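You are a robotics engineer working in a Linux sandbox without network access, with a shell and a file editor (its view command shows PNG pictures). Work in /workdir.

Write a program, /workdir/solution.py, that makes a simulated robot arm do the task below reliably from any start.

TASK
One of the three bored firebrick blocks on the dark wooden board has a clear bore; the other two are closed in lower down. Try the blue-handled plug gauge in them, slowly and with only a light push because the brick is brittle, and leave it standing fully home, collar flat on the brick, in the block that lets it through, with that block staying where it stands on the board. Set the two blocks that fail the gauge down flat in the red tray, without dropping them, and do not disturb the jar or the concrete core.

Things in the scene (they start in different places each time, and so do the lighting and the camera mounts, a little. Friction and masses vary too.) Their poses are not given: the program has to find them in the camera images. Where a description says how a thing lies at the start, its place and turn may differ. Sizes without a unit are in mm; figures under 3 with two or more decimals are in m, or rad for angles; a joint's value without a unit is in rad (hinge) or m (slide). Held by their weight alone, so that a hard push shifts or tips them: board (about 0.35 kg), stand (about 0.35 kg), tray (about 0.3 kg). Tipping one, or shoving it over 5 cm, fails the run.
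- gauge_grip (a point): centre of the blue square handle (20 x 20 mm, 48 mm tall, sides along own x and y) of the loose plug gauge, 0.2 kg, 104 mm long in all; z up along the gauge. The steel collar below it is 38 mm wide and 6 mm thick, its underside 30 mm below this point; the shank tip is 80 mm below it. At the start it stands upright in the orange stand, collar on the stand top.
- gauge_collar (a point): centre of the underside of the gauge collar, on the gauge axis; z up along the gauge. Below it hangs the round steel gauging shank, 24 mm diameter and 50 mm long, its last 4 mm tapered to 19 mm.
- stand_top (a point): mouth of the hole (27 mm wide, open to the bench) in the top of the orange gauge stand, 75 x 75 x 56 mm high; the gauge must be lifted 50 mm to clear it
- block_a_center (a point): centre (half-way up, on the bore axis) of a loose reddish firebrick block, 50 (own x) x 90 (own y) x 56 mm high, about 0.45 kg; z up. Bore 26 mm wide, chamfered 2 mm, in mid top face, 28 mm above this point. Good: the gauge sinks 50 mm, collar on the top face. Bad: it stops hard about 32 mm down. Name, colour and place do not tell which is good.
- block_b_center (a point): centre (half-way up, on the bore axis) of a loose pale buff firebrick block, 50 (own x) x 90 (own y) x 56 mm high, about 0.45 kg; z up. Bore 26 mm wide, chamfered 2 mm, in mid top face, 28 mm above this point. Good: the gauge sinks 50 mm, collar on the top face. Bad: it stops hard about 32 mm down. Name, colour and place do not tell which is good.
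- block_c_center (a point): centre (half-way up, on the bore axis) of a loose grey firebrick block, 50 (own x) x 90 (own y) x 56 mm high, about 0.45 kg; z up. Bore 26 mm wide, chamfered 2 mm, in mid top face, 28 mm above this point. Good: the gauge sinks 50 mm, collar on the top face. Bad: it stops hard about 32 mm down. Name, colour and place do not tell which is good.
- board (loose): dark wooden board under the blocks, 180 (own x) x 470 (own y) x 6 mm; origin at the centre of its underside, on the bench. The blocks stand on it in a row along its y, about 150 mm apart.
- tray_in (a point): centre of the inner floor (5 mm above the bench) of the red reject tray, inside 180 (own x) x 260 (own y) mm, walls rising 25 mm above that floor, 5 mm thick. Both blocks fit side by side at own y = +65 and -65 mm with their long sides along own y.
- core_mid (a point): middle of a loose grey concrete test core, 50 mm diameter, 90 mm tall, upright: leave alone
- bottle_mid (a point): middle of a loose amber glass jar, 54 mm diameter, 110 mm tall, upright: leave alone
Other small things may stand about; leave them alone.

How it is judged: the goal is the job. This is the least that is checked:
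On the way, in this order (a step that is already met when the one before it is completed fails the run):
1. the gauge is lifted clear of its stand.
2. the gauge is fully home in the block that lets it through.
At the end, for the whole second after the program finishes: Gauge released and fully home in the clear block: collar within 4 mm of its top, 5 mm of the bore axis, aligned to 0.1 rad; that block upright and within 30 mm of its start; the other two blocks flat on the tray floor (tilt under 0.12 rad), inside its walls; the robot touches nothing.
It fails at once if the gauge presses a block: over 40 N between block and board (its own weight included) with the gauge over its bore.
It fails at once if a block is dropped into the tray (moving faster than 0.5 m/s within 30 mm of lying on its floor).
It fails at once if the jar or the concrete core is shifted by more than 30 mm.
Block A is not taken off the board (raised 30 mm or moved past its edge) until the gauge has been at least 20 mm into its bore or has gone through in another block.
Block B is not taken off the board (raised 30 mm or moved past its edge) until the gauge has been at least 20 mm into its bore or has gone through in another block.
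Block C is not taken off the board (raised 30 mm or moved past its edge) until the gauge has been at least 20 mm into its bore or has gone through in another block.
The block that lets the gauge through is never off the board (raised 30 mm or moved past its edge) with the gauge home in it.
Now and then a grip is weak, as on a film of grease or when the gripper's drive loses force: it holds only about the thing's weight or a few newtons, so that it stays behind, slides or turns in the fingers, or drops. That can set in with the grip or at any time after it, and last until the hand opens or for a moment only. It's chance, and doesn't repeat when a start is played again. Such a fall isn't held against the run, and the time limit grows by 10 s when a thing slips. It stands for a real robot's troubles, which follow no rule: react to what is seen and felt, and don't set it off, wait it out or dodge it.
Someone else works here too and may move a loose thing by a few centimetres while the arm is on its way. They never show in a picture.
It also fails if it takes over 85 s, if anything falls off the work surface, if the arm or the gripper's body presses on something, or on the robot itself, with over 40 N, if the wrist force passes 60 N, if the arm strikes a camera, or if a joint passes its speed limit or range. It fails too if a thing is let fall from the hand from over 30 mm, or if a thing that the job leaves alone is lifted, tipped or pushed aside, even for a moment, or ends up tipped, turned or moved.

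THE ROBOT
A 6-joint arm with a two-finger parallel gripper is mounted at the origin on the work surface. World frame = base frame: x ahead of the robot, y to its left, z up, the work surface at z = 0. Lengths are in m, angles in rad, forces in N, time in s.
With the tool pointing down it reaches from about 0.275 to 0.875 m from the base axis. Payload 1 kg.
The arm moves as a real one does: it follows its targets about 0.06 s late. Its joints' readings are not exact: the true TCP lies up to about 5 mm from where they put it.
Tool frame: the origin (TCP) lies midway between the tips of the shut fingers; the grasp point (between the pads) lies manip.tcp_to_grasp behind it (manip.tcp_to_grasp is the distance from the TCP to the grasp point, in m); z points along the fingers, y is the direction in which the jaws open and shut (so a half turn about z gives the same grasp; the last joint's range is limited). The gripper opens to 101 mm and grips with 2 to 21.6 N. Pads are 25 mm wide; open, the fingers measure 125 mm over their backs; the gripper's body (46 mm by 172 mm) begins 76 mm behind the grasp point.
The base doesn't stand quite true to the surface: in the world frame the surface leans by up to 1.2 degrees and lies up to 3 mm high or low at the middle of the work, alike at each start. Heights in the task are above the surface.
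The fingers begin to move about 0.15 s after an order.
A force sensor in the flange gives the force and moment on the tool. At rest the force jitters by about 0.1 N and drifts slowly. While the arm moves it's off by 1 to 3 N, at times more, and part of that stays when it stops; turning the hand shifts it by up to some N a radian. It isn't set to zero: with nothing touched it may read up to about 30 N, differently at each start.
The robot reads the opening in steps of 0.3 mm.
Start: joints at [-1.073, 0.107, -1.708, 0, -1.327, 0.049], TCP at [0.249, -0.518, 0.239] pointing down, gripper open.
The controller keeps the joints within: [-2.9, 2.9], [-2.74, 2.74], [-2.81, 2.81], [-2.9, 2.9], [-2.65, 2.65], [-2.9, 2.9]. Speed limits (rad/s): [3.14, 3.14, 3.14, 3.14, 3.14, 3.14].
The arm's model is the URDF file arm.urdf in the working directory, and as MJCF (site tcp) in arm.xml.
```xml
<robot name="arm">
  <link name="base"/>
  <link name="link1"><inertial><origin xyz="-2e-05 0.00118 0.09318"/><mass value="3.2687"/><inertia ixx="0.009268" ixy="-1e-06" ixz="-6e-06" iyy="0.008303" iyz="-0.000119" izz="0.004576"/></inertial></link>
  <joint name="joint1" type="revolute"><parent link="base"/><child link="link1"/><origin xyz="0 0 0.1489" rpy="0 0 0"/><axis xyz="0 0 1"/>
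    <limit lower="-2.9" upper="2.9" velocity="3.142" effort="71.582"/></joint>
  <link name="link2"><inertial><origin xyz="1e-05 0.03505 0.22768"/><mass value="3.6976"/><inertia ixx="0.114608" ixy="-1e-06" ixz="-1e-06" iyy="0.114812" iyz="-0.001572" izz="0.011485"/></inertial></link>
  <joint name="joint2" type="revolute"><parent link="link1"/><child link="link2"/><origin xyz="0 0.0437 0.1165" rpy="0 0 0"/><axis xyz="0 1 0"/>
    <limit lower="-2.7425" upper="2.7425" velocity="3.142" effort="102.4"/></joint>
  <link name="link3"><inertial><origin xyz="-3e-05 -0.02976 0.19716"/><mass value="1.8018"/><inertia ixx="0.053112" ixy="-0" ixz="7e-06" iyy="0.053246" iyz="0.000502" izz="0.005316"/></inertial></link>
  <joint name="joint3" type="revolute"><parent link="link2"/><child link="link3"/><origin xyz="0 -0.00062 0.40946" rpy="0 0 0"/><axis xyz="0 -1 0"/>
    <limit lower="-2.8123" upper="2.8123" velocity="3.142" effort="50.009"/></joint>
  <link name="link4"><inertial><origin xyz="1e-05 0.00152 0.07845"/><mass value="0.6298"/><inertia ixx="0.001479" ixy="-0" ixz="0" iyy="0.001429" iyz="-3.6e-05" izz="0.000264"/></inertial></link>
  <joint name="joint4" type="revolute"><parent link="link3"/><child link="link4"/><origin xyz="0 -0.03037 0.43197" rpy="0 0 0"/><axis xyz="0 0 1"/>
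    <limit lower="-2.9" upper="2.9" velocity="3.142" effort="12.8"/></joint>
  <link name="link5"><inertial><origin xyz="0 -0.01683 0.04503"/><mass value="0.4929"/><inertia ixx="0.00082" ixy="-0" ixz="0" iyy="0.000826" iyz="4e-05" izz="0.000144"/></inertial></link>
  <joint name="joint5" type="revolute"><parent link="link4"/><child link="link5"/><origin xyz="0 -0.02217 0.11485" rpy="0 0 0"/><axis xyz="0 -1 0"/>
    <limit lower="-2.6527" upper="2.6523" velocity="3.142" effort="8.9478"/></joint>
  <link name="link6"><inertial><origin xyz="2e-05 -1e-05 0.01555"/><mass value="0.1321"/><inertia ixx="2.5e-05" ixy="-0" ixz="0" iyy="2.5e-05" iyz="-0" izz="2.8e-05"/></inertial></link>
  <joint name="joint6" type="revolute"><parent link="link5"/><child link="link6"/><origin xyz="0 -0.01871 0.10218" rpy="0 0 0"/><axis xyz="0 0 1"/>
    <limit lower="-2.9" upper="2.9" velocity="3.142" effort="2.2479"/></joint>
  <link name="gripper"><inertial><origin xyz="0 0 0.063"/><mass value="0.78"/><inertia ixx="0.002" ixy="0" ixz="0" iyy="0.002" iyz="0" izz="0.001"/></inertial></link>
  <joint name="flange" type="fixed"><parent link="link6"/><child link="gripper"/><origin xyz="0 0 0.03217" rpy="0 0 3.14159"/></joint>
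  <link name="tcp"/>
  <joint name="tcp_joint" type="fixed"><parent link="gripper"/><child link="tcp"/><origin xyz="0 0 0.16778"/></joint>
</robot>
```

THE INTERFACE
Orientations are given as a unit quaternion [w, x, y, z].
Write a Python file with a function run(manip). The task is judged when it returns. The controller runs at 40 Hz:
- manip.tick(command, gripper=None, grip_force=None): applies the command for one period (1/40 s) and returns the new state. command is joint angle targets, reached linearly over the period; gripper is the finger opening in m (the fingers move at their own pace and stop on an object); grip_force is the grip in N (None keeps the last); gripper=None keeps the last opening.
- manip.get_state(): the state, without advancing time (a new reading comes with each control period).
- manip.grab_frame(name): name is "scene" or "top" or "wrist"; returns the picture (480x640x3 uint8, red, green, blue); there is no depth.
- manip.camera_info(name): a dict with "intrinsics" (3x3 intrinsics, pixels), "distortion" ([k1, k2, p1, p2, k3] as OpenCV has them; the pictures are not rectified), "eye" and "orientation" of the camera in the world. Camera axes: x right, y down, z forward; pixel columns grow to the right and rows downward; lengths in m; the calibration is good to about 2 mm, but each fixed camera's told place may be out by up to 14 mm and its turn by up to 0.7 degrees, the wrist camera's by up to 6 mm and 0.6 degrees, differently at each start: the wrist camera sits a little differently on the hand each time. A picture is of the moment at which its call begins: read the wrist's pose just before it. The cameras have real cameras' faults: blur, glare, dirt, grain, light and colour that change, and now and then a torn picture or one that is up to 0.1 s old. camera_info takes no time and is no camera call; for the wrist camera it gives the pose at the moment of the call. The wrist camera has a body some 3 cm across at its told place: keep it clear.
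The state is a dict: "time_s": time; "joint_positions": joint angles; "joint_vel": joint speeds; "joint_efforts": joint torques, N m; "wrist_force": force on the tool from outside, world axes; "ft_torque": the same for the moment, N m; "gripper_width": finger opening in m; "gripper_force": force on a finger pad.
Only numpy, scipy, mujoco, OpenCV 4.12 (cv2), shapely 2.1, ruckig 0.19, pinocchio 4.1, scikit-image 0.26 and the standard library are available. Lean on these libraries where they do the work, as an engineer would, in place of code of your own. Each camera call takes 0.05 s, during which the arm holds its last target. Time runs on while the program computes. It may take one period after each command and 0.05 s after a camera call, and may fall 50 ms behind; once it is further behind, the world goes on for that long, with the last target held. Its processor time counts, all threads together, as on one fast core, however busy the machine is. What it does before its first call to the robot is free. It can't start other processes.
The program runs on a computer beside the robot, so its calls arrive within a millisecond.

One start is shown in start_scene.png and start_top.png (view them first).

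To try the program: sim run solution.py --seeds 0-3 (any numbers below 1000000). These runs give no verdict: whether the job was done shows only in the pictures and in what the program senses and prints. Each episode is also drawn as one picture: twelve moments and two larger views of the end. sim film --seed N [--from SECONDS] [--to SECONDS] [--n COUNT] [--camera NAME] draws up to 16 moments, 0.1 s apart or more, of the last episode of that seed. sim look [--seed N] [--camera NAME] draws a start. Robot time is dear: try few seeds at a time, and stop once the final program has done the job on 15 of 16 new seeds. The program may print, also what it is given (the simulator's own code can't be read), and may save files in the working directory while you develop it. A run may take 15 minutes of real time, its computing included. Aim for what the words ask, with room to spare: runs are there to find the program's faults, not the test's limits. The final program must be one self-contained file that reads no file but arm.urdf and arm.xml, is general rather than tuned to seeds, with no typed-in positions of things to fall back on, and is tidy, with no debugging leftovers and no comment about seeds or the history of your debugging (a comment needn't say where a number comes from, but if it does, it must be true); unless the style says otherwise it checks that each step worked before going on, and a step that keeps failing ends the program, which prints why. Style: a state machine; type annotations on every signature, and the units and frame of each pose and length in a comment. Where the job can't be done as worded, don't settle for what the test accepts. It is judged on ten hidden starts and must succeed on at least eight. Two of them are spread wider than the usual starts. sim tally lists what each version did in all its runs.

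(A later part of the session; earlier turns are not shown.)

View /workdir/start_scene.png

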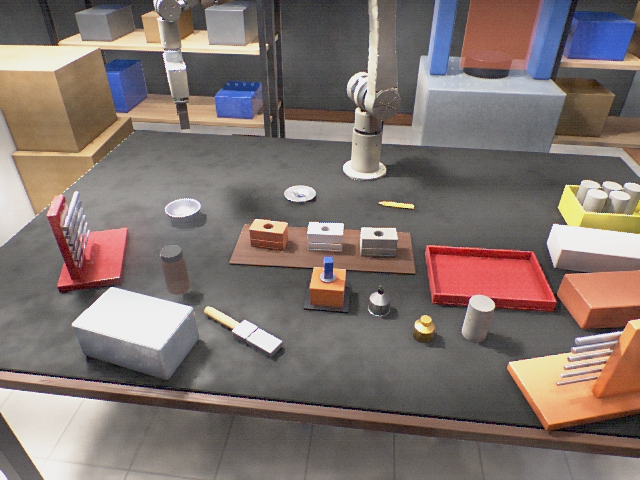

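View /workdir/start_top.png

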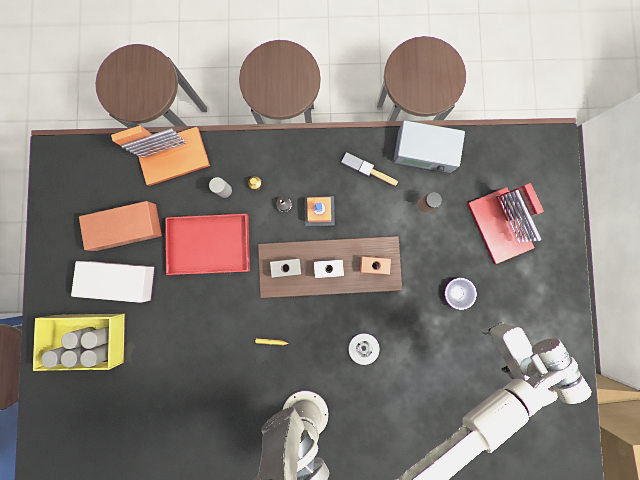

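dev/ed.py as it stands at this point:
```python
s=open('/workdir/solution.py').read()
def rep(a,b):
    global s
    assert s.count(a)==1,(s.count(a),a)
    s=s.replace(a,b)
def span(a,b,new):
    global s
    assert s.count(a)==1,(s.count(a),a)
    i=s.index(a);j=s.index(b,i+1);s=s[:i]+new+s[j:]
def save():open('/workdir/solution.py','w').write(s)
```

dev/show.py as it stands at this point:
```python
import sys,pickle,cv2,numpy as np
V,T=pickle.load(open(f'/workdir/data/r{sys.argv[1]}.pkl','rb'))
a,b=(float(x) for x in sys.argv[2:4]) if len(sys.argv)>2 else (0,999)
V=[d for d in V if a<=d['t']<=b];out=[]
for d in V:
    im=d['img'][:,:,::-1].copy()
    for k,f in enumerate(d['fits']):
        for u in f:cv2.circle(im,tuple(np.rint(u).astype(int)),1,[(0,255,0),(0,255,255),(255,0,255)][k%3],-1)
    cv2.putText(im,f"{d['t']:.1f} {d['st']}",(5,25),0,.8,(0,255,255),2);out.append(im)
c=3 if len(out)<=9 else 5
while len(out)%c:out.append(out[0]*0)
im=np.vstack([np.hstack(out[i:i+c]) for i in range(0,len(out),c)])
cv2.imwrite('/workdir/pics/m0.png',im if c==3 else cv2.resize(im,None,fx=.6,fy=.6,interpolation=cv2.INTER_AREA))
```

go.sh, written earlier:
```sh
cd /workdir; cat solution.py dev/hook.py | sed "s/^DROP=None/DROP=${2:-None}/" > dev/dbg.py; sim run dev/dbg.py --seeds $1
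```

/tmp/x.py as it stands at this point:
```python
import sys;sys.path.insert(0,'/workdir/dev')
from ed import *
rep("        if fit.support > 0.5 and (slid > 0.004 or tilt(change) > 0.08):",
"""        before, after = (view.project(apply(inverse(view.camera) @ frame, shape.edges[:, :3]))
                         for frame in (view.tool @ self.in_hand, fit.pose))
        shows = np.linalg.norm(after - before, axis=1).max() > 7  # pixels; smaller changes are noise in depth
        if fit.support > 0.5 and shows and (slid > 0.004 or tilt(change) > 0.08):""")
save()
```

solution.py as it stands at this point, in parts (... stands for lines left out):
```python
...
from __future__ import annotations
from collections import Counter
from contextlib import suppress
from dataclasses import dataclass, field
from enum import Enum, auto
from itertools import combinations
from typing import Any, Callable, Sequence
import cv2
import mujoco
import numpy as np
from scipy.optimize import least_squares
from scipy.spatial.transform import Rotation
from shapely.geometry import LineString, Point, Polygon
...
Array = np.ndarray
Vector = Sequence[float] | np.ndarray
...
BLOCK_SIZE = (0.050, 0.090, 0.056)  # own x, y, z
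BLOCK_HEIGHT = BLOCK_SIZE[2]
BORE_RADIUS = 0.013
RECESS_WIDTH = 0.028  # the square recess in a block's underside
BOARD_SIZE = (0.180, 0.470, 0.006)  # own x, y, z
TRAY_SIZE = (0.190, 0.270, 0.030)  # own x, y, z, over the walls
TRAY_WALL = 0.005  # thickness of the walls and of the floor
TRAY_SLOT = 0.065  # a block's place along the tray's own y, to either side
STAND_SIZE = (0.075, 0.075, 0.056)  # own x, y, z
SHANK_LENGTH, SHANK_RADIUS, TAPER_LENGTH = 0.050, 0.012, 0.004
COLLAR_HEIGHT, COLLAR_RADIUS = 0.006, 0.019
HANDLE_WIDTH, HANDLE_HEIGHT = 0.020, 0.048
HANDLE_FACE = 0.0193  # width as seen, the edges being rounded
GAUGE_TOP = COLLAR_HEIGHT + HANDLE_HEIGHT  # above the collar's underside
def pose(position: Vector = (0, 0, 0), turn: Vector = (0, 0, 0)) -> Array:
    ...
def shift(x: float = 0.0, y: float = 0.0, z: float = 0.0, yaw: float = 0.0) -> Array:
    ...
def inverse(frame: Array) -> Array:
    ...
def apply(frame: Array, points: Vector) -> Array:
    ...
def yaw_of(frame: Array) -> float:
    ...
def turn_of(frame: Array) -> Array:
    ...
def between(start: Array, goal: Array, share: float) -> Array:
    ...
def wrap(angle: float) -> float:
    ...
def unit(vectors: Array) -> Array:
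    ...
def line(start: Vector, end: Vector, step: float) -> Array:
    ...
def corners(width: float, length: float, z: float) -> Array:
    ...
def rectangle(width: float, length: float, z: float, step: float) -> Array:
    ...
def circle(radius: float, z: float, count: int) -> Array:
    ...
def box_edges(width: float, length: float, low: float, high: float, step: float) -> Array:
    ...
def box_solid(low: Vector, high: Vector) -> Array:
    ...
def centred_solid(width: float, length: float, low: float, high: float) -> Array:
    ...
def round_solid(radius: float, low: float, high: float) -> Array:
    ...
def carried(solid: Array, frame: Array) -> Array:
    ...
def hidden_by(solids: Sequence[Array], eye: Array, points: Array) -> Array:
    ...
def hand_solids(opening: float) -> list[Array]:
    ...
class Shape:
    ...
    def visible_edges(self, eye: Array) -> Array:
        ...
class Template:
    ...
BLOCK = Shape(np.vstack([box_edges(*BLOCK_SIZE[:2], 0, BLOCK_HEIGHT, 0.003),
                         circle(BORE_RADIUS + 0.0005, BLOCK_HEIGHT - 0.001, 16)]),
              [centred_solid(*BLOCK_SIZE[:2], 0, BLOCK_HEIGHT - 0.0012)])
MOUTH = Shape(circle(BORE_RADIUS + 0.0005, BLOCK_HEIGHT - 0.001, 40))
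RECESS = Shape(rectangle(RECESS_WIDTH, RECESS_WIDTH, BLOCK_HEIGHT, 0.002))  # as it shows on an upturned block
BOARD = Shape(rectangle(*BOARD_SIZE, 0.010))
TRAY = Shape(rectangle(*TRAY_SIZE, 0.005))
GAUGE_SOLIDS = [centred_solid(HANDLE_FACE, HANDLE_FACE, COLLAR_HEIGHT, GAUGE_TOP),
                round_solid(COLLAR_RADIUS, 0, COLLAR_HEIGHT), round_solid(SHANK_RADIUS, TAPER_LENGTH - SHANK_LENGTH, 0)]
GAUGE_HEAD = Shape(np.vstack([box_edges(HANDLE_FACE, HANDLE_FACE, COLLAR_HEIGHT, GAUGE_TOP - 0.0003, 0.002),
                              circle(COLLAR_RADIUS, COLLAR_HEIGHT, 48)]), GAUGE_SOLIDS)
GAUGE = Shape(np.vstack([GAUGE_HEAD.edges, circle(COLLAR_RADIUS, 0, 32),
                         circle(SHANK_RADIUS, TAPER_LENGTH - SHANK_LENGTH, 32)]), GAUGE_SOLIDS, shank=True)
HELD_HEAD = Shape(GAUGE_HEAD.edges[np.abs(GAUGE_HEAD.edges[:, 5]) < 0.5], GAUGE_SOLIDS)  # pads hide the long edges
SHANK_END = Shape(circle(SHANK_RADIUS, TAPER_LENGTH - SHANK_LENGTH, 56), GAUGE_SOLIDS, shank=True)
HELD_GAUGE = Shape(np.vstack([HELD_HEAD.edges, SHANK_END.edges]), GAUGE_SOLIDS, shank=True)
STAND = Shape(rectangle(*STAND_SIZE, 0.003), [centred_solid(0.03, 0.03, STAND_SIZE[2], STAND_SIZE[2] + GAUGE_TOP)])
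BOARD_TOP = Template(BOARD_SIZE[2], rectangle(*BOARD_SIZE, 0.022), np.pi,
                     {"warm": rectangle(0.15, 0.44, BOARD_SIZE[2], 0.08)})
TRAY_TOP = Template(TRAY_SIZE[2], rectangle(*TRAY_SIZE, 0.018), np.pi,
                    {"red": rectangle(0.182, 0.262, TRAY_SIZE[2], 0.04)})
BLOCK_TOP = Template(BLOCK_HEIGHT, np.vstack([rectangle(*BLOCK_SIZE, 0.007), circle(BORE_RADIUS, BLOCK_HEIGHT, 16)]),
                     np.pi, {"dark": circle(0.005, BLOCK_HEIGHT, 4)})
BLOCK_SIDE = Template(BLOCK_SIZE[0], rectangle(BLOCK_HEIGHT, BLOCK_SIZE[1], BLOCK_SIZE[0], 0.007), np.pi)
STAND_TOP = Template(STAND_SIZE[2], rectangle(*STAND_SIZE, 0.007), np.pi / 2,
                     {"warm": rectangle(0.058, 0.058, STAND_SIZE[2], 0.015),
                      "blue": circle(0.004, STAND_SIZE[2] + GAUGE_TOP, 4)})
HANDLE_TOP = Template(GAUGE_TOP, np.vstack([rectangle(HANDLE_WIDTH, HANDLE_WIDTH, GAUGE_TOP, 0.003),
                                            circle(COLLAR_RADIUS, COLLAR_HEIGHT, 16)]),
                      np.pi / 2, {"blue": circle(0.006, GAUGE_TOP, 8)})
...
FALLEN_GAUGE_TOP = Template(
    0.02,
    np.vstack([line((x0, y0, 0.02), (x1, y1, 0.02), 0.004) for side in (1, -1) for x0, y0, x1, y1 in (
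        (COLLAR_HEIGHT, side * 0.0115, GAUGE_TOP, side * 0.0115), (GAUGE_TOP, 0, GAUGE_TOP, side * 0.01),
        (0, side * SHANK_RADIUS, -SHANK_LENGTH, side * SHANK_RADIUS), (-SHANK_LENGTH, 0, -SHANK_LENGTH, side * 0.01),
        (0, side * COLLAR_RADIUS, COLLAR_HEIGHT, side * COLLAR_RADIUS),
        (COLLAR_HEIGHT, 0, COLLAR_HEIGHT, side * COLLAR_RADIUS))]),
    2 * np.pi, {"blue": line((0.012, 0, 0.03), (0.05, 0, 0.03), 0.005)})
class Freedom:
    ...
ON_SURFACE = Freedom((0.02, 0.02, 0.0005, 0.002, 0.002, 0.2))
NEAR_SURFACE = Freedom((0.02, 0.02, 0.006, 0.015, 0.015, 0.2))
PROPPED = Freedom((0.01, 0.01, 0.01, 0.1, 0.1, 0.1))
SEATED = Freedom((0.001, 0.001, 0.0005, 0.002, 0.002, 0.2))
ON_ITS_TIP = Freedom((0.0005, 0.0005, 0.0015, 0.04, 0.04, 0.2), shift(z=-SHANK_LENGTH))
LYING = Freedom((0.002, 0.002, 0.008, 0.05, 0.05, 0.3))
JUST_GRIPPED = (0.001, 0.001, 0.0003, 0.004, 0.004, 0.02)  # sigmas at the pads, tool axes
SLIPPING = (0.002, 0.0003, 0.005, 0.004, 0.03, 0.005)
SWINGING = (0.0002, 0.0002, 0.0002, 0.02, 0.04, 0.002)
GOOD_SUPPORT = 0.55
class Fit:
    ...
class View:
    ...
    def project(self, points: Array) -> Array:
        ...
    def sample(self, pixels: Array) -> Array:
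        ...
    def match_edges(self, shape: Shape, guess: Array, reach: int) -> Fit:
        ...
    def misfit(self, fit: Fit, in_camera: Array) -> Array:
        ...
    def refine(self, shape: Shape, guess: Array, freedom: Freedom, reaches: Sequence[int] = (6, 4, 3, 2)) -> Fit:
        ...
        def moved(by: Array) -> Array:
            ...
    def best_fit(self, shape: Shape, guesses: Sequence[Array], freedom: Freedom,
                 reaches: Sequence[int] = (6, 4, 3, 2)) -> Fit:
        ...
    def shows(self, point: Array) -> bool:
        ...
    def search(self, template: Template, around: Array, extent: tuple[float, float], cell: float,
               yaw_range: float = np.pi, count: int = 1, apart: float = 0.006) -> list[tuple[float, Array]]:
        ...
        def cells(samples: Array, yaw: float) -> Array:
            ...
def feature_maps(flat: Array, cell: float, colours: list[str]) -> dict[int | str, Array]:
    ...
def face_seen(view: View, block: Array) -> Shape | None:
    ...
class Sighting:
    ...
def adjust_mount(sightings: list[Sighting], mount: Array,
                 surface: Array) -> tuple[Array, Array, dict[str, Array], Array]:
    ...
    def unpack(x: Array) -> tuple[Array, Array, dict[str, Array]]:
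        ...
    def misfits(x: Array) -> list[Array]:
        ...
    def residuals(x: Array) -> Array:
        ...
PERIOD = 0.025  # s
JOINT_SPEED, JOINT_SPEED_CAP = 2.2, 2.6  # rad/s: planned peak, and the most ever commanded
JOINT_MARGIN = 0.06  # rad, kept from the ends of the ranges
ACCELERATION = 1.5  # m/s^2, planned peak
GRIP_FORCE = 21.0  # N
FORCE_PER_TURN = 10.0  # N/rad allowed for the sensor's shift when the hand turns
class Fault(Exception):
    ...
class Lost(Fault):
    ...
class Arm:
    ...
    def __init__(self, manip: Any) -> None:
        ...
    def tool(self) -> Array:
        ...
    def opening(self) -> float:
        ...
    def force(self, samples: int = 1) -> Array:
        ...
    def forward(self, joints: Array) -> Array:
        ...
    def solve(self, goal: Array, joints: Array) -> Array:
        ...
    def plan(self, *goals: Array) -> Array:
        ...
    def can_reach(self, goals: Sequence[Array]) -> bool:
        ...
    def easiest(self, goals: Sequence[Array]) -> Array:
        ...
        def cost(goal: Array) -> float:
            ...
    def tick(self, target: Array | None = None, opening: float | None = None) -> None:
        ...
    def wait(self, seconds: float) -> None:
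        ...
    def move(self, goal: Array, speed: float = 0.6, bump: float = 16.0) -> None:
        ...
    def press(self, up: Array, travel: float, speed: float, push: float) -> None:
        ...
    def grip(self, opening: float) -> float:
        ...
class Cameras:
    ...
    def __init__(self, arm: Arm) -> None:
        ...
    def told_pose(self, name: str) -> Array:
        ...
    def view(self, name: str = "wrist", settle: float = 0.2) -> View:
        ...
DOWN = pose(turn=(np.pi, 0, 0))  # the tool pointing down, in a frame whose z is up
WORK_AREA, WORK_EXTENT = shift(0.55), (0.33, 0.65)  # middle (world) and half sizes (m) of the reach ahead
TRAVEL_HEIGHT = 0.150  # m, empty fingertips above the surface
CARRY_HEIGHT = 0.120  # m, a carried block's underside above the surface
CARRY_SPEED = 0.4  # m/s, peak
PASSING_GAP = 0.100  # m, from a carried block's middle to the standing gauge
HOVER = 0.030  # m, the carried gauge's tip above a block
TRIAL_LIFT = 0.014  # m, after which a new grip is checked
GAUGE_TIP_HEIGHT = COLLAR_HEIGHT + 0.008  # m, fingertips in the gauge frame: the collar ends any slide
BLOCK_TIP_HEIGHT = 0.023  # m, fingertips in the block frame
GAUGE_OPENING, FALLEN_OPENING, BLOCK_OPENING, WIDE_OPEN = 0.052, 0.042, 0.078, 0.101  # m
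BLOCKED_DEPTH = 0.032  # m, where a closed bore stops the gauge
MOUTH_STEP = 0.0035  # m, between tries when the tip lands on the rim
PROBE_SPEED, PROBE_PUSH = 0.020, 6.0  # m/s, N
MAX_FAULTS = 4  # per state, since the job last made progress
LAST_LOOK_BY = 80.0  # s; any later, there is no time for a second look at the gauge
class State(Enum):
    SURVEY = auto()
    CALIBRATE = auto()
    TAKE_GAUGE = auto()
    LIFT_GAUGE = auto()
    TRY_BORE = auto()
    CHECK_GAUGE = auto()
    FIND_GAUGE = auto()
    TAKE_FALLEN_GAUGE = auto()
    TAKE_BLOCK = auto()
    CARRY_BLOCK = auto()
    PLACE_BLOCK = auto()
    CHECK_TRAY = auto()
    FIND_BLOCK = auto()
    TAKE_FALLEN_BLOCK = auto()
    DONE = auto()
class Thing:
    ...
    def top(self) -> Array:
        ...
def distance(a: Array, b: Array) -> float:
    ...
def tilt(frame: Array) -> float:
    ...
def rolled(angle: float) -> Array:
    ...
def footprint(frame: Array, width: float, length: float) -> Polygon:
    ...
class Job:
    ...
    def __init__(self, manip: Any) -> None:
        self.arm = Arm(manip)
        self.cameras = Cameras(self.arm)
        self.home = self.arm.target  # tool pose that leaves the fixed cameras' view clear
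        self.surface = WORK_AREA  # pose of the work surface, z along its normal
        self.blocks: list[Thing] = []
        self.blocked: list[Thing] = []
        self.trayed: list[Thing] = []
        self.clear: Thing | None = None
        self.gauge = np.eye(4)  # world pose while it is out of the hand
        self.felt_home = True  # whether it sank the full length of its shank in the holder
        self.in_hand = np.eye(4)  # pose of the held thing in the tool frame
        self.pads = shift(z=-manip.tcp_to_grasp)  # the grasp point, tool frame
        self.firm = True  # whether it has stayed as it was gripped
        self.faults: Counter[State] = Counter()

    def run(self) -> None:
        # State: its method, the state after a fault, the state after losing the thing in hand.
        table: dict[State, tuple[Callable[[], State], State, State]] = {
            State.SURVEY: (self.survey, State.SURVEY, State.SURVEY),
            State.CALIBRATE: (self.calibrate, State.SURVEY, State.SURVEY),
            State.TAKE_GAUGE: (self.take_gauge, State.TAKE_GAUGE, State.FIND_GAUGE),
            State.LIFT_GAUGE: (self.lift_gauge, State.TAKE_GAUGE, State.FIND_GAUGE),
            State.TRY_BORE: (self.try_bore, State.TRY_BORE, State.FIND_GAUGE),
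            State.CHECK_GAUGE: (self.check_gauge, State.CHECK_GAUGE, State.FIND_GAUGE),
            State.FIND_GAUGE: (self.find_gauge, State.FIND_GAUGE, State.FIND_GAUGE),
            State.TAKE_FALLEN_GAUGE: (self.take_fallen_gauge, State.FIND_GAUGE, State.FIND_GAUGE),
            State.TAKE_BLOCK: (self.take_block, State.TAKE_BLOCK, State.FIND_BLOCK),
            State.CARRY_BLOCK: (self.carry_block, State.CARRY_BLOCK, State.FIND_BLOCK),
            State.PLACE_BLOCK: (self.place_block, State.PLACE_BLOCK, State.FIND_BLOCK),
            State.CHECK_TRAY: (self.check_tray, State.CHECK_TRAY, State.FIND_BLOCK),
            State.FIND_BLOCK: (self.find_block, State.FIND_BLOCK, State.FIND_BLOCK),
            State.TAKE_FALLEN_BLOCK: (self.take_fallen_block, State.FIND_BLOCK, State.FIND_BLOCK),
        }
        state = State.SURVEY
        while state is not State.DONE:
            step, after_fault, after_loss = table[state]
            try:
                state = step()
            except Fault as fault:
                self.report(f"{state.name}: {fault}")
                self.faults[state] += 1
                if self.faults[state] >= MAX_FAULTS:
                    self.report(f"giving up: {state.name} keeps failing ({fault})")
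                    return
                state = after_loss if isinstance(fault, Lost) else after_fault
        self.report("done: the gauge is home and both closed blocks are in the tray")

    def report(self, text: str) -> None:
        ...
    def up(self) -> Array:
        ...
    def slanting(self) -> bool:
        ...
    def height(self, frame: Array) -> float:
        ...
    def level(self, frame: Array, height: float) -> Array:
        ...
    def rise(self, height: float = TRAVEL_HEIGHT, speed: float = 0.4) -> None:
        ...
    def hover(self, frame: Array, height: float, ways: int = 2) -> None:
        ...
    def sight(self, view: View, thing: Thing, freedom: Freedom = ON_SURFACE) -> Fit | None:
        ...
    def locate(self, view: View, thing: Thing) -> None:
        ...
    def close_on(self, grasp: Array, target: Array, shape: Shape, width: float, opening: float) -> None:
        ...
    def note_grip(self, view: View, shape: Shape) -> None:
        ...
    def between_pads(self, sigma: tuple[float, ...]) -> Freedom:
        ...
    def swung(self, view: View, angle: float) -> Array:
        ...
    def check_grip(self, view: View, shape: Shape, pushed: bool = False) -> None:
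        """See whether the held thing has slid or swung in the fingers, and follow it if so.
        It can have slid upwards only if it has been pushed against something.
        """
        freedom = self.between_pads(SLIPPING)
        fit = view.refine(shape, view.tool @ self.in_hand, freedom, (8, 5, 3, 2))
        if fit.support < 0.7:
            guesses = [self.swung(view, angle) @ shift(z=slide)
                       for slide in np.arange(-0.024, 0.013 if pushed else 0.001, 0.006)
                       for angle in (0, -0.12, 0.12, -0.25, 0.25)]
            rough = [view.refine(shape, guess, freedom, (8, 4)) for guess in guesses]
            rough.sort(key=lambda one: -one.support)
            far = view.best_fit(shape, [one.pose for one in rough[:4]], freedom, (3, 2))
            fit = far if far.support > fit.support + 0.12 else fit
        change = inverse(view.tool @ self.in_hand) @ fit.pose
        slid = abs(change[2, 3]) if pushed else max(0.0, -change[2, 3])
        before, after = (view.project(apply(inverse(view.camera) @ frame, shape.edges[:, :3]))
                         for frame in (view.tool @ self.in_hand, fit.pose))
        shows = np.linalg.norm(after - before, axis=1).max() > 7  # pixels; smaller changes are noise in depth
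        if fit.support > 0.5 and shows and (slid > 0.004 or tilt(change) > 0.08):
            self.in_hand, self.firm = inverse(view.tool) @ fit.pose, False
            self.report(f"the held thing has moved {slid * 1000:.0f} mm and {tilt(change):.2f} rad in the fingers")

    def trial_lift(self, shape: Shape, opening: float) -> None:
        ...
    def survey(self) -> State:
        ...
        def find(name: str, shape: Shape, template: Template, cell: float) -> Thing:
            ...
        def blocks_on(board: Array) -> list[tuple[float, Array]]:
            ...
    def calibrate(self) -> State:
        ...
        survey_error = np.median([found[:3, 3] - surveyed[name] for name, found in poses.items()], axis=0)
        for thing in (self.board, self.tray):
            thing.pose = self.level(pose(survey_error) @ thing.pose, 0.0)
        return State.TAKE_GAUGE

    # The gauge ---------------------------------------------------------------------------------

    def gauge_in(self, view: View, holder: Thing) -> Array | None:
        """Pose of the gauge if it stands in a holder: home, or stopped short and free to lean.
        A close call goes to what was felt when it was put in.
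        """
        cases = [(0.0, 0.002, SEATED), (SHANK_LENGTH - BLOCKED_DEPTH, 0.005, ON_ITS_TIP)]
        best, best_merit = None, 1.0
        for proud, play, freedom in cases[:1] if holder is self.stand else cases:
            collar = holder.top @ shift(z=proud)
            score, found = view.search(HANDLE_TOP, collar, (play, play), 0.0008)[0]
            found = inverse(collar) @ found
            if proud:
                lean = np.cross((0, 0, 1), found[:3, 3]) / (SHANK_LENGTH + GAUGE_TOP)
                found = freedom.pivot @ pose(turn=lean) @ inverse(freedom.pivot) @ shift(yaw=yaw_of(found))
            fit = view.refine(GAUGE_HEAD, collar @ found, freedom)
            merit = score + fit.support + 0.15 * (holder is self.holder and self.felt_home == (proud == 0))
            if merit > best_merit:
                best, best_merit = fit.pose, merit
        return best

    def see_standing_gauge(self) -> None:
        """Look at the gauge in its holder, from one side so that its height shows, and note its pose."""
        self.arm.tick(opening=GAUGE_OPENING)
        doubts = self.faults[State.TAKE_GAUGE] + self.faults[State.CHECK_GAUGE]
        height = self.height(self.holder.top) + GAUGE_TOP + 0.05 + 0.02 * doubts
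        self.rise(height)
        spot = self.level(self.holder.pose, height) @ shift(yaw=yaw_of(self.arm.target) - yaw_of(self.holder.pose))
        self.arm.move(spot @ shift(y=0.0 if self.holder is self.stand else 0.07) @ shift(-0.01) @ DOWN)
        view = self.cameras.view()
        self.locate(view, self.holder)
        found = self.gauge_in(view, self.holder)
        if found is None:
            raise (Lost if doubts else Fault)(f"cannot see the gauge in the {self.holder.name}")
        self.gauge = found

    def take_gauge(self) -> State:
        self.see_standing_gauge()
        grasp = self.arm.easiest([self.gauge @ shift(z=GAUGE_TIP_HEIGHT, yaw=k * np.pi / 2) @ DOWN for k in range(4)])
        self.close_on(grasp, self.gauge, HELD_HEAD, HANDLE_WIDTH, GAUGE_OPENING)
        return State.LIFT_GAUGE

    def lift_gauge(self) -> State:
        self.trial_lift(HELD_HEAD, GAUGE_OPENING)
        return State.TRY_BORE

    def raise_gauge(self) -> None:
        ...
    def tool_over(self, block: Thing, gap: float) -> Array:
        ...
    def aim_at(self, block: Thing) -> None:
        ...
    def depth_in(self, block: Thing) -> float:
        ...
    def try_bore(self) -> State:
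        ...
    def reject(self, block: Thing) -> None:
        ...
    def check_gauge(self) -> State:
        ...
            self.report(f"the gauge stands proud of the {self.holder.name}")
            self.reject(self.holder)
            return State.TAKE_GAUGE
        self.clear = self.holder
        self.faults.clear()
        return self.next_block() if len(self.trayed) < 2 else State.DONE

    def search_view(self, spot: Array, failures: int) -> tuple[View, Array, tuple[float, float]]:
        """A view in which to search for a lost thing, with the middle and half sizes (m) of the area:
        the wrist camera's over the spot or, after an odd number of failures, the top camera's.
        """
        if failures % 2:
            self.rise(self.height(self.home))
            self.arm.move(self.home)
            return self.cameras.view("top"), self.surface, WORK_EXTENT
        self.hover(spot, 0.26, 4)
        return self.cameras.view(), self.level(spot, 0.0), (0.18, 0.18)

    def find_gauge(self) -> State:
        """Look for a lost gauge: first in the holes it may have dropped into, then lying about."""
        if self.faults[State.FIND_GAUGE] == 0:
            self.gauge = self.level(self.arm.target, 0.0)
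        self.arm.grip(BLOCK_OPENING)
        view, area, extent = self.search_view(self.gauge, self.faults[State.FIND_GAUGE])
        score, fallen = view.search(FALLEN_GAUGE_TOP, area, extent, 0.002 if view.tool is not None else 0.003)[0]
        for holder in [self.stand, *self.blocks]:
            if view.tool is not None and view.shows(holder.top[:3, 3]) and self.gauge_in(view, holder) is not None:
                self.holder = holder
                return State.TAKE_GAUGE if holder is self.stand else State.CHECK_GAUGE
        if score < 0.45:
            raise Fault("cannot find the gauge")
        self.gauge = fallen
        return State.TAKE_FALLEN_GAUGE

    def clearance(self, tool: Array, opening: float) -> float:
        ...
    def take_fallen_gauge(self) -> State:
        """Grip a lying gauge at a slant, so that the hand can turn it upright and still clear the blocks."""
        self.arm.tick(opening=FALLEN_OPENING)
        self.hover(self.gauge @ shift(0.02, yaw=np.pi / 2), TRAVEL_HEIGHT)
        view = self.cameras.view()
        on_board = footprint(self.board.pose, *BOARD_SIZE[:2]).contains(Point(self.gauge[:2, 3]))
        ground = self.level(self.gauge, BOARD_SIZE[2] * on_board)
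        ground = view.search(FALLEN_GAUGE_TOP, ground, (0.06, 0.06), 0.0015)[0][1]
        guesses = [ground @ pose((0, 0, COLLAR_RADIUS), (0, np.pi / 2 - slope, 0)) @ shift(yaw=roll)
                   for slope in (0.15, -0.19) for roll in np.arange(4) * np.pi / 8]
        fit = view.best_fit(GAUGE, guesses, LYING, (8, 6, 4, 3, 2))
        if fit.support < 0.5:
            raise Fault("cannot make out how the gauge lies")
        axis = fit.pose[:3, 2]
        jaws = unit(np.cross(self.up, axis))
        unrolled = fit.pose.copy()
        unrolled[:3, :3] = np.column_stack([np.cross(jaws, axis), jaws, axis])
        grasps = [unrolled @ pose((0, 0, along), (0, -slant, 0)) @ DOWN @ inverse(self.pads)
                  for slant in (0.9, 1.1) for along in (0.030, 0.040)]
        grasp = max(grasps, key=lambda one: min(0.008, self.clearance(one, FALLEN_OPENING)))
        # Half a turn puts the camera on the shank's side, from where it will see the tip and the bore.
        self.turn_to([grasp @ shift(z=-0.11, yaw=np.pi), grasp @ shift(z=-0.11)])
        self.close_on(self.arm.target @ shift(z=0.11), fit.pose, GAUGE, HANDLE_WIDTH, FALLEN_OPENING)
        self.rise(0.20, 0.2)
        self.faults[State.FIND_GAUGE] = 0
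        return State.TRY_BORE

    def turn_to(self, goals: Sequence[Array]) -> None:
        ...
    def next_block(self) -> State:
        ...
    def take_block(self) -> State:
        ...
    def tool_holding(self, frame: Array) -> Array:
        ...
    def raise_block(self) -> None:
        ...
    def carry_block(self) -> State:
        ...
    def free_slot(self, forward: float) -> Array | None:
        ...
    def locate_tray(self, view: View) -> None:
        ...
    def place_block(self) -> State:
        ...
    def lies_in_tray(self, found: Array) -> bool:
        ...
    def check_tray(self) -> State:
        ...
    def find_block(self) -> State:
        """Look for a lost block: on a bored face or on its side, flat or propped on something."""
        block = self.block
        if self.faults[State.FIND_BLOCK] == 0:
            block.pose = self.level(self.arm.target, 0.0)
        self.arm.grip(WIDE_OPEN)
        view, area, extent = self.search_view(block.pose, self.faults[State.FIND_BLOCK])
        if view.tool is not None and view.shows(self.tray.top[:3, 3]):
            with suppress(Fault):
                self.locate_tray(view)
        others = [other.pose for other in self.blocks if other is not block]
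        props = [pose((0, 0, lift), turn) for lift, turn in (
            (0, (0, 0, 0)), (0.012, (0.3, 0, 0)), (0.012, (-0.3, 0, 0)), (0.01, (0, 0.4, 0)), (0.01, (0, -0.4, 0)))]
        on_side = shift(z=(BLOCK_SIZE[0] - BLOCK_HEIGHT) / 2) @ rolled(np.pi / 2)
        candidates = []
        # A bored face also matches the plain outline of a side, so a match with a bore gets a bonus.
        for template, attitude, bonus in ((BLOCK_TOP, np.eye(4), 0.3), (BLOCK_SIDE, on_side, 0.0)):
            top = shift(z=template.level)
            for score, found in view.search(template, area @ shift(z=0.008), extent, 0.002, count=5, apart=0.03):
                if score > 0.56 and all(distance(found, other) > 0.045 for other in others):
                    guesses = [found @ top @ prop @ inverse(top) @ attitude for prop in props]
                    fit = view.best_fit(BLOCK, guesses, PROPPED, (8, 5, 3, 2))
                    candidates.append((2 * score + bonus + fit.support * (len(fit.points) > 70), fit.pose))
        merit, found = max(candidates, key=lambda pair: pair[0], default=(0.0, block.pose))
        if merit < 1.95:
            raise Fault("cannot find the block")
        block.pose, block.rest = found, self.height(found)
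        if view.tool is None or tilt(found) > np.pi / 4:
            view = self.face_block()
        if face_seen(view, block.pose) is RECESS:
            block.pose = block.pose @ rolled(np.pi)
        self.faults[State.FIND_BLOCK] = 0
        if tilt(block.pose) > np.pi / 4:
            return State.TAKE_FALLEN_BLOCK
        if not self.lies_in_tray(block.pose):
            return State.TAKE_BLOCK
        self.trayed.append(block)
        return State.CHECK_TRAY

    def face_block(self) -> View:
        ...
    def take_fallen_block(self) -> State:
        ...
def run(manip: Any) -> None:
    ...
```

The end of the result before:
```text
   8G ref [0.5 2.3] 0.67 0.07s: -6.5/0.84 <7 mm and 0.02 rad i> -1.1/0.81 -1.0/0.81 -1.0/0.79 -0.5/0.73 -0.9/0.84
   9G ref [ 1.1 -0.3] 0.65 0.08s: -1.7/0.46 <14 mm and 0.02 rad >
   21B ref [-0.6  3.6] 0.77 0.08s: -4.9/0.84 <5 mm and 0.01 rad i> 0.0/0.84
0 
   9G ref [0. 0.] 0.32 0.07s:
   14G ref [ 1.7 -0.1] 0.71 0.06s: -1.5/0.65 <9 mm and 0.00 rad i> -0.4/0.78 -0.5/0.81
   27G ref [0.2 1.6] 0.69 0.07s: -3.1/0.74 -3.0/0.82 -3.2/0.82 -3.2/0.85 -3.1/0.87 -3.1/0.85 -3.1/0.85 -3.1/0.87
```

```bash
cd /workdir; cat > /tmp/x.py <<'E'
import sys;sys.path.insert(0,'/workdir/dev')
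from ed import *
rep("        if fit.support > 0.5 and shows and (slid > 0.004 or tilt(change) > 0.08):",
"""        # Highlights can mimic a small slide, so a grip that has been renewed is allowed more.
        play = 0.009 if self.faults[State.LIFT_GAUGE] + self.faults[State.TAKE_BLOCK] else 0.004  # m
        if fit.support > 0.5 and shows and (slid > play or tilt(change) > 20 * play):""")
save()
E
python3 /tmp/x.py; awk 'length>120{print FNR": "$0}' solution.py; sim run solution.py --seeds 105 | grep -v drawn; sim run solution.py --seeds 200-207 | grep -v drawn
```

```text
seed 105: ran (47.92 s, 0.87 s of it while the program computed)
  peaks (forces smoothed over 0.04 s; joint_speed as a share of its limit): {'wrist_N': 6.91, 'joint_speed': 0.69}; upsets: ['tray was moved 29 mm at 23.9 s']
  printed:
     15.8 s  the gauge stops 49 mm down in the middle block
     46.5 s  done: the gauge is home and both closed blocks are in the tray
1 run
seed 200: ran (54.66 s, 1.71 s of it while the program computed)
  peaks (forces smoothed over 0.04 s; joint_speed as a share of its limit): {'wrist_N': 7.13, 'joint_speed': 0.69}
  printed:
     15.5 s  the gauge stops 34 mm down in the first block
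     22.9 s  the gauge stops 51 mm down in the middle block
     24.9 s  CHECK_GAUGE: cannot see the gauge in the middle block
     25.8 s  CHECK_GAUGE: cannot see the gauge in the middle block
     27.2 s  FIND_GAUGE: cannot find the gauge
     32.2 s  TAKE_FALLEN_GAUGE: cannot make out how the gauge lies
     39.2 s  TAKE_FALLEN_GAUGE: cannot make out how the gauge lies
     46.1 s  TAKE_FALLEN_GAUGE: cannot make out how the gauge lies
     53.1 s  TAKE_FALLEN_GAUGE: cannot make out how the gauge lies
     53.1 s  giving up: TAKE_FALLEN_GAUGE keeps failing (cannot make out how the gauge lies)
seed 201: ran (58.58 s, 1.51 s of it while the program computed)
  peaks (forces smoothed over 0.04 s; joint_speed as a share of its limit): {'wrist_N': 7.63, 'joint_speed': 0.69}
  printed:
     15.5 s  the gauge stops 35 mm down in the first block
     22.1 s  the gauge stops 35 mm down in the middle block
     29.8 s  the gauge stops 53 mm down in the last block
     57.1 s  done: the gauge is home and both closed blocks are in the tray
seed 202: ran (47.67 s, 0.99 s of it while the program computed)
  peaks (forces smoothed over 0.04 s; joint_speed as a share of its limit): {'wrist_N': 7.43, 'joint_speed': 0.69}
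  printed:
     16.3 s  the gauge stops 52 mm down in the first block
     46.2 s  done: the gauge is home and both closed blocks are in the tray
seed 203: ran (59.58 s, 1.12 s of it while the program computed)
  peaks (forces smoothed over 0.04 s; joint_speed as a share of its limit): {'wrist_N': 8.2, 'joint_speed': 0.69}; upsets: ['tray was moved 23 mm at 38.3 s']
  printed:
     15.7 s  the gauge stops 36 mm down in the first block
     22.5 s  the gauge stops 37 mm down in the middle block
     30.2 s  the gauge stops 54 mm down in the last block
     58.1 s  done: the gauge is home and both closed blocks are in the tray
seed 204: ran (53.68 s, 0.88 s of it while the program computed)
  peaks (forces smoothed over 0.04 s; joint_speed as a share of its limit): {'wrist_N': 7.86, 'joint_speed': 0.69}
  printed:
     15.4 s  the gauge stops 33 mm down in the middle block
     22.9 s  the gauge stops 51 mm down in the first block
     52.2 s  done: the gauge is home and both closed blocks are in the tray
seed 205: ran (54.1 s, 0.88 s of it while the program computed)
  peaks (forces smoothed over 0.04 s; joint_speed as a share of its limit): {'wrist_N': 6.86, 'joint_speed': 0.69}; upsets: ['tray was moved 21 mm at 31.7 s']
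  printed:
     15.0 s  the gauge stops 34 mm down in the middle block
     22.5 s  the gauge stops 52 mm down in the first block
     52.6 s  done: the gauge is home and both closed blocks are in the tray
seed 206: ran (47.01 s, 0.86 s of it while the program computed)
  peaks (forces smoothed over 0.04 s; joint_speed as a share of its limit): {'wrist_N': 7.79, 'joint_speed': 0.69}; upsets: ['tray was moved 22 mm at 25.1 s']
  printed:
     16.1 s  the gauge stops 51 mm down in the first block
     45.6 s  done: the gauge is home and both closed blocks are in the tray
seed 207: ran (54.73 s, 0.95 s of it while the program computed)
  peaks (forces smoothed over 0.04 s; joint_speed as a share of its limit): {'wrist_N': 7.17, 'joint_speed': 0.69}; upsets: ['tray was moved 16 mm at 31.8 s']
  printed:
     15.2 s  the gauge stops 34 mm down in the middle block
     22.8 s  the gauge stops 52 mm down in the first block
     53.3 s  done: the gauge is home and both closed blocks are in the tray
8 run
```

```bash
cd /workdir; sh dev/go.sh 200 | tail -14; sed -n '/CHECK_GAUGE/,$p' data/r21.log | head -44; python3 dev/show.py 21 17 33
```

View /workdir/pics/m0.png

```text
  printed:
     15.5 s  the gauge stops 34 mm down in the first block
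     22.9 s  the gauge stops 51 mm down in the middle block
     24.9 s  CHECK_GAUGE: cannot see the gauge in the middle block
     25.8 s  CHECK_GAUGE: cannot see the gauge in the middle block
     27.2 s  FIND_GAUGE: cannot find the gauge
     32.2 s  TAKE_FALLEN_GAUGE: cannot make out how the gauge lies
     39.2 s  TAKE_FALLEN_GAUGE: cannot make out how the gauge lies
     46.2 s  TAKE_FALLEN_GAUGE: cannot make out how the gauge lies
     53.2 s  TAKE_FALLEN_GAUGE: cannot make out how the gauge lies
     53.2 s  giving up: TAKE_FALLEN_GAUGE keeps failing (cannot make out how the gauge lies)
    record 21
seed 200 drawn, picture: /workdir/pics/film_42_200.png
1 run
 23.6   CHECK_GAUGE
 24.9   sight middle block 0.76 n=102 moved 1.1
 24.9   search [0.25] [ 481.4 -127.9   60.4] [ 0.5  0.2 12.1]
 24.9   seated 0.46 n=79 [-1.5  0.3  0.1] [-0.  -0.  -3.3]
 24.9   search [0.15] [ 484.5 -129.4   78.3] [ 0.5  0.2 12.1]
 24.9   proud 0.33 n=51 [ 0.7 -0.3 -0.4] [ 0.2  0.7 -7. ]
 24.9   ** CHECK_GAUGE: cannot see the gauge in the middle block
 24.9   CHECK_GAUGE
 25.8   sight middle block 0.76 n=106 moved 0.7
 25.8   search [0.22] [ 479.  -127.4   60.4] [0.5 0.2 7.6]
 25.8   seated 0.57 n=79 [0.2 0.1 0. ] [ 0.  -0.   1.1]
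 25.8   search [0.16] [ 485.4 -128.7   78.4] [ 0.5  0.2 12.1]
 25.8   proud 0.36 n=68 [ 0.1 -1.1 -0.6] [ 1.1  0.1 -2.5]
 25.8   ** CHECK_GAUGE: cannot see the gauge in the middle block
 25.8   FIND_GAUGE
 27.2   search [0.35] [ 571.  -284.4   -3.4] [  0.2   0.6 -89.1]
 27.2   search [0.17] [662.2 -21.   54.6] [0.5 0.2 2.9]
 27.2   seated 0.13 n=14 [0.5 0.1 0. ] [-0.  0.  0.]
 27.2   search [0.13] [484.5  37.8  61.8] [  0.4   0.4 -36.4]
 27.2   seated 0.13 n=24 [ 0.1 -0.2 -0. ] [-0.   0.  -2.7]
 27.2   search [0.17] [483.6  30.4  79.8] [ 0.5  0.3 -9.4]
 27.2   proud 0.23 n=33 [-0.3  0.2 -0.1] [-0.3 -0.4  3.9]
 27.2   search [0.14] [ 480.7 -126.9   60.4] [ 0.5  0.2 12.1]
 27.2   seated 0.59 n=76 [-1.6 -0.2  0. ] [ 0.  -0.  -1.7]
 27.2   search [0.12] [ 475.5 -129.3   78.4] [ 0.5  0.2 -1.4]
 27.2   proud 0.13 n=29 [-0.4  0.9  0.1] [-0.9 -0.4 -1.5]
 27.2   ** FIND_GAUGE: cannot find the gauge
 27.2   FIND_GAUGE
 29.6   search [0.54] [ 811.  -381.    -5.3] [ 0.6 -0.2 78.7]
 29.6   TAKE_FALLEN_GAUGE
 32.2   search [0.39] [ 790.9 -328.1   -4.7] [   0.2    0.6 -101.2]
 32.2   best_fit 0.44 n=99 [1.  0.8 1.3] [-1.1 18.9 -7.5]
 32.2   ** TAKE_FALLEN_GAUGE: cannot make out how the gauge lies
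 32.2   FIND_GAUGE
 36.6   search [0.54] [ 811.  -381.    -5.3] [ 0.6 -0.2 78.7]
 36.6   TAKE_FALLEN_GAUGE
 39.2   search [0.39] [ 790.6 -329.5   -4.7] [   0.2    0.6 -101.2]
 39.2   best_fit 0.45 n=88 [ 0.3 -0.1 -0.9] [16.1 20.1 66.3]
 39.2   ** TAKE_FALLEN_GAUGE: cannot make out how the gauge lies
 39.2   FIND_GAUGE
 43.6   search [0.54] [ 811.  -381.    -5.3] [ 0.6 -0.2 78.7]
 43.6   TAKE_FALLEN_GAUGE
 46.2   search [0.39] [ 790.6 -329.5   -4.7] [   0.2    0.6 -101.2]
 46.2   best_fit 0.45 n=95 [1.4 0.7 0.3] [-0.9 20.4 -6.8]
```

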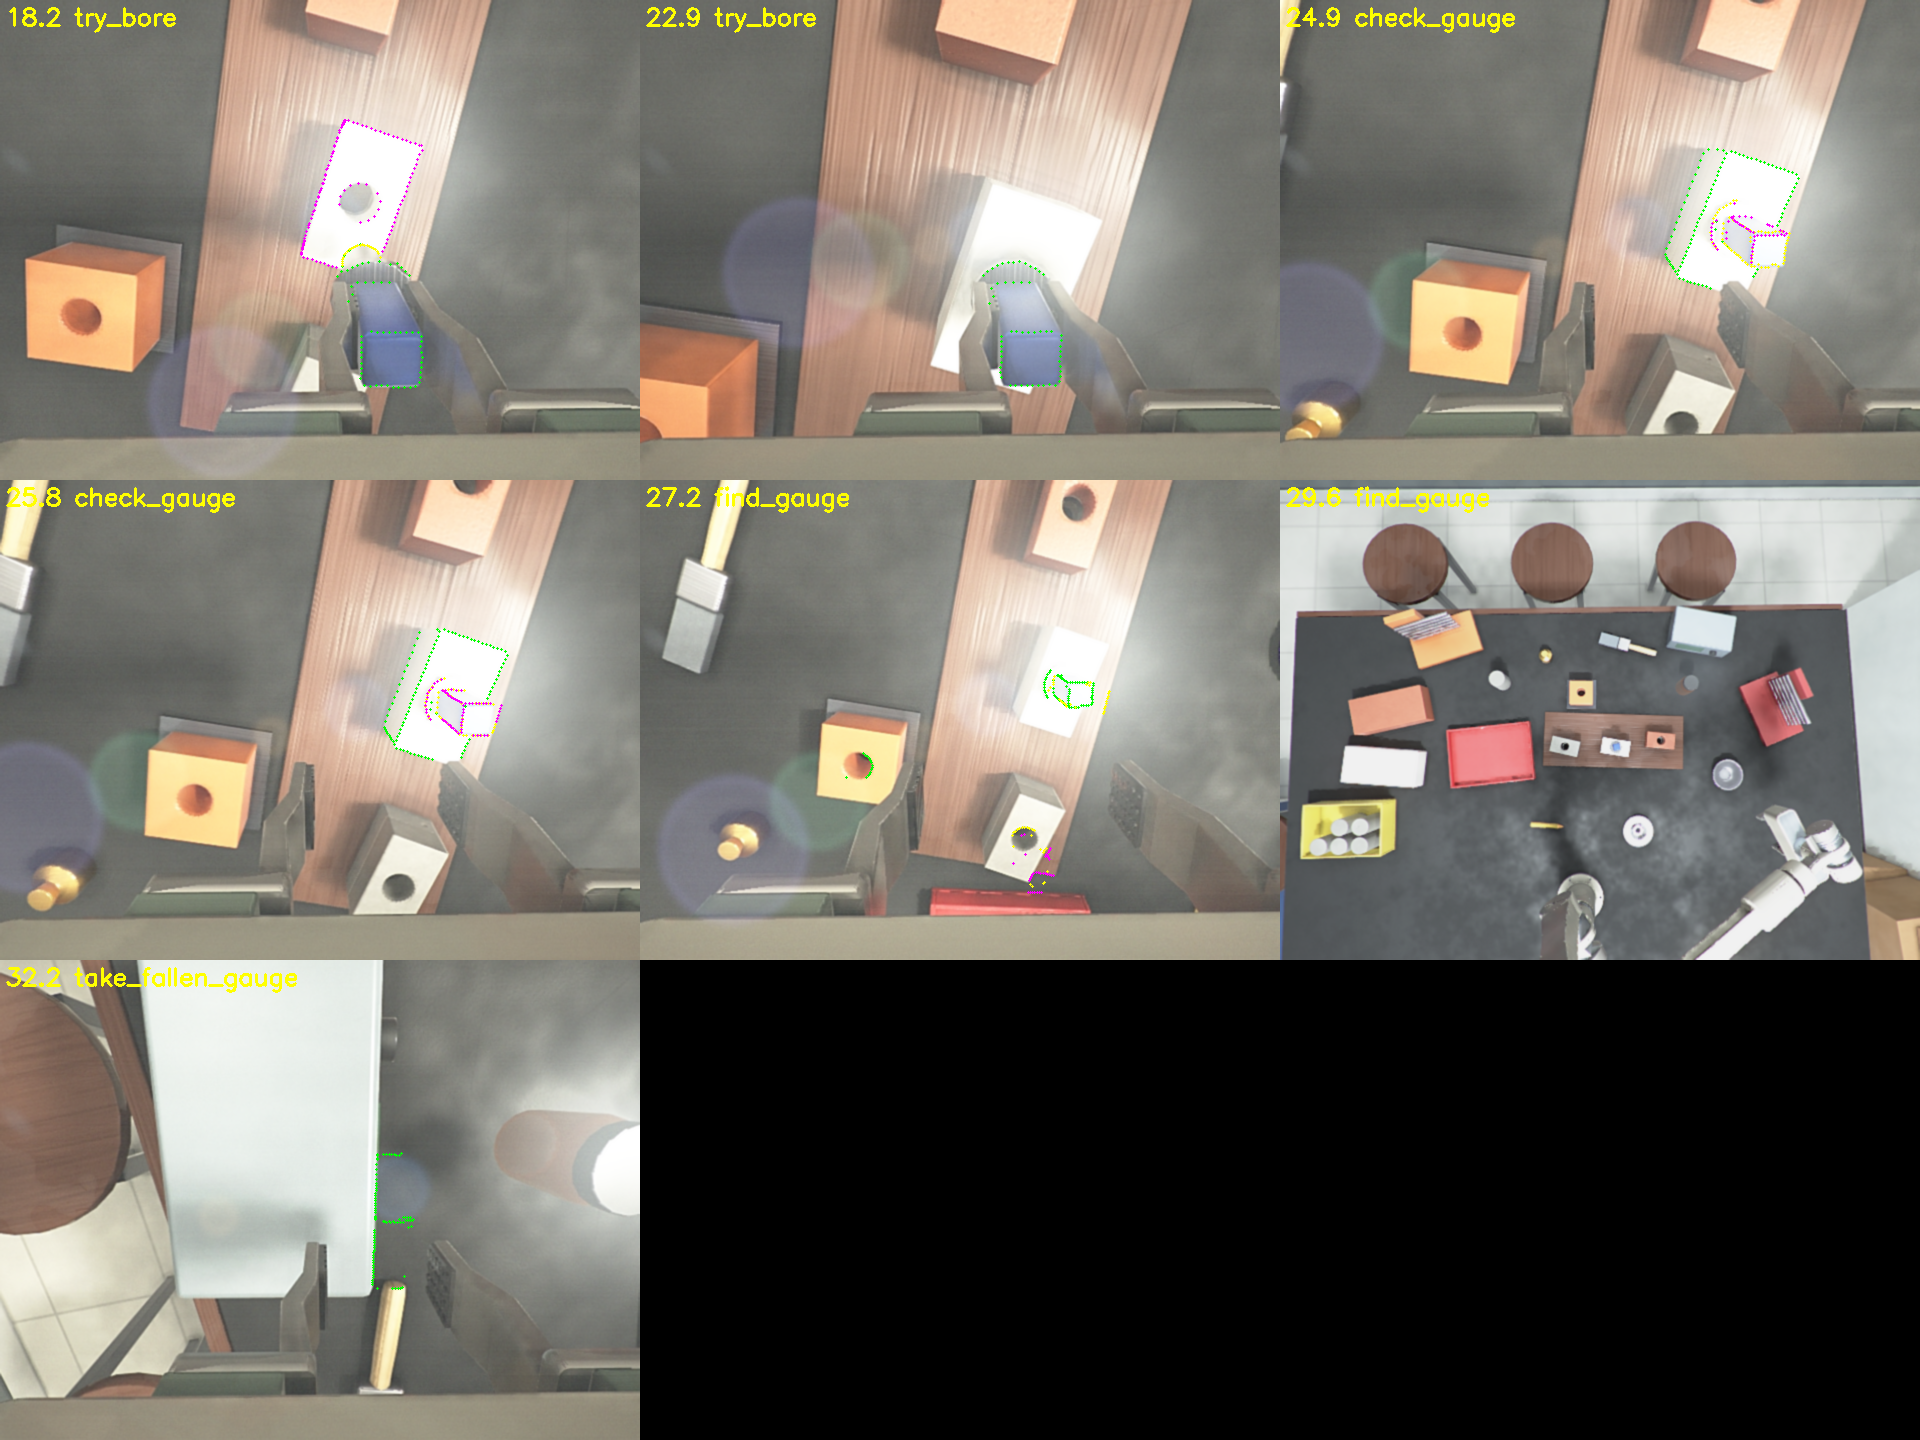

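```bash
cd /workdir; cat > /tmp/x.py <<'E'
import sys;sys.path.insert(0,'/workdir/dev')
from ed import *
rep("def gauge_in(self, view: View, holder: Thing) -> Array | None:","def gauge_in(self, view: View, holder: Thing, least_merit: float = 1.0) -> Array | None:")
rep("best, best_merit = None, 1.0","best, best_merit = None, least_merit")
span("    def see_standing_gauge","    def take_gauge",'''    def see_standing_gauge(self) -> None:
        """Look at the gauge in its holder and note its pose. A look from one side shows its height;
        each failure changes the side, which moves any glare off it.
        """
        self.arm.tick(opening=GAUGE_OPENING)
        doubts = self.faults[State.TAKE_GAUGE] + self.faults[State.CHECK_GAUGE]
        height = self.height(self.holder.top) + GAUGE_TOP + 0.05
        self.rise(height)
        spot = self.level(self.holder.pose, height) @ shift(yaw=yaw_of(self.arm.target) - yaw_of(self.holder.pose))
        aside = (0.0, 0.07, -0.11)[(doubts + (self.holder is not self.stand)) % 3]  # m, along the jaws
        self.arm.move(spot @ shift(-0.01, aside) @ DOWN)
        view = self.cameras.view()
        self.locate(view, self.holder)
        covered = view.match_edges(MOUTH, self.holder.pose, 3).support < 0.5
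        found = self.gauge_in(view, self.holder, 0.8 if covered else 1.0)
        if found is None:
            raise (Lost if doubts > 1 else Fault)(f"cannot see the gauge in the {self.holder.name}")
        self.gauge = found

''')
span("    def search_view(","        score, fallen =",'''    def search_view(self, failures: int) -> tuple[View, Array, tuple[float, float]]:
        """A view in which to search for a lost thing, with the middle and half sizes (m) of the area:
        the wrist camera's or, after an odd number of failures, the top camera's.
        """
        area = self.level(self.lost_at, 0.0)
        if failures % 2:
            self.rise(self.height(self.home))
            self.arm.move(self.home)
            return self.cameras.view("top"), area, (0.28, 0.28)
        self.hover(area, 0.26 + 0.02 * failures, 4)
        return self.cameras.view(), area, (0.18, 0.18)

    def find_gauge(self) -> State:
        """Look for a lost gauge: first in the holes it may have dropped into, then lying about."""
        self.arm.grip(BLOCK_OPENING)
        view, area, extent = self.search_view(self.faults[State.FIND_GAUGE])
''')
rep('''        if self.faults[State.FIND_BLOCK] == 0:
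            block.pose = self.level(self.arm.target, 0.0)
''','')
rep("self.search_view(block.pose, self.faults[State.FIND_BLOCK])","self.search_view(self.faults[State.FIND_BLOCK])")
rep("                state = after_loss if isinstance(fault, Lost) else after_fault\n","""                state = after_fault
                if isinstance(fault, Lost):
                    state, self.lost_at = after_loss, self.arm.target
""")
rep("        self.faults: Counter","        self.lost_at = self.home  # tool pose when a thing was last lost\n        self.faults: Counter")
rep("        ground = view.search(FALLEN_GAUGE_TOP, ground, (0.06, 0.06), 0.0015)[0][1]","        score, ground = view.search(FALLEN_GAUGE_TOP, ground, (0.06, 0.06), 0.0015)[0]")
rep('''        if fit.support < 0.5:
            raise Fault("cannot make out how the gauge lies")''','''        if score < 0.42 or fit.support < 0.5:
            self.faults[State.FIND_GAUGE] += 1
            raise Fault("cannot make out how the gauge lies")''')
save()
E
python3 /tmp/x.py; awk 'length>120{print FNR": "$0}' solution.py; sh dev/go.sh 200 | grep -v drawn; sh dev/go.sh 14 "('try_bore',2,1.35)" | grep -v drawn;  sh dev/go.sh 15 "('try_bore',1,0.35)" | grep -v drawn
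```

```text
seed 200: ran (52.68 s, 1.05 s of it while the program computed)
  peaks (forces smoothed over 0.04 s; joint_speed as a share of its limit): {'wrist_N': 7.63, 'joint_speed': 0.69}
  printed:
     15.4 s  the gauge stops 34 mm down in the first block
     22.8 s  the gauge stops 51 mm down in the middle block
     51.2 s  done: the gauge is home and both closed blocks are in the tray
    record 22
1 run
seed 14: ran (63.36 s, 1.53 s of it while the program computed)
  peaks (forces smoothed over 0.04 s; joint_speed as a share of its limit): {'wrist_N': 7.66, 'joint_speed': 0.69}
  printed:
     14.9 s  the gauge stops 33 mm down in the middle block
     17.9 s  TRY_BORE: the thing slipped out of the fingers
     32.4 s  the gauge stops 50 mm down in the last block
     61.8 s  done: the gauge is home and both closed blocks are in the tray
    record 23
1 run
seed 15: ran (53.66 s, 1.16 s of it while the program computed)
  peaks (forces smoothed over 0.04 s; joint_speed as a share of its limit): {'wrist_N': 7.74, 'joint_speed': 0.69}
  printed:
      9.8 s  TRY_BORE: the thing slipped out of the fingers
     23.0 s  the gauge stops 52 mm down in the middle block
     52.1 s  done: the gauge is home and both closed blocks are in the tray
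    record 24
1 run
```

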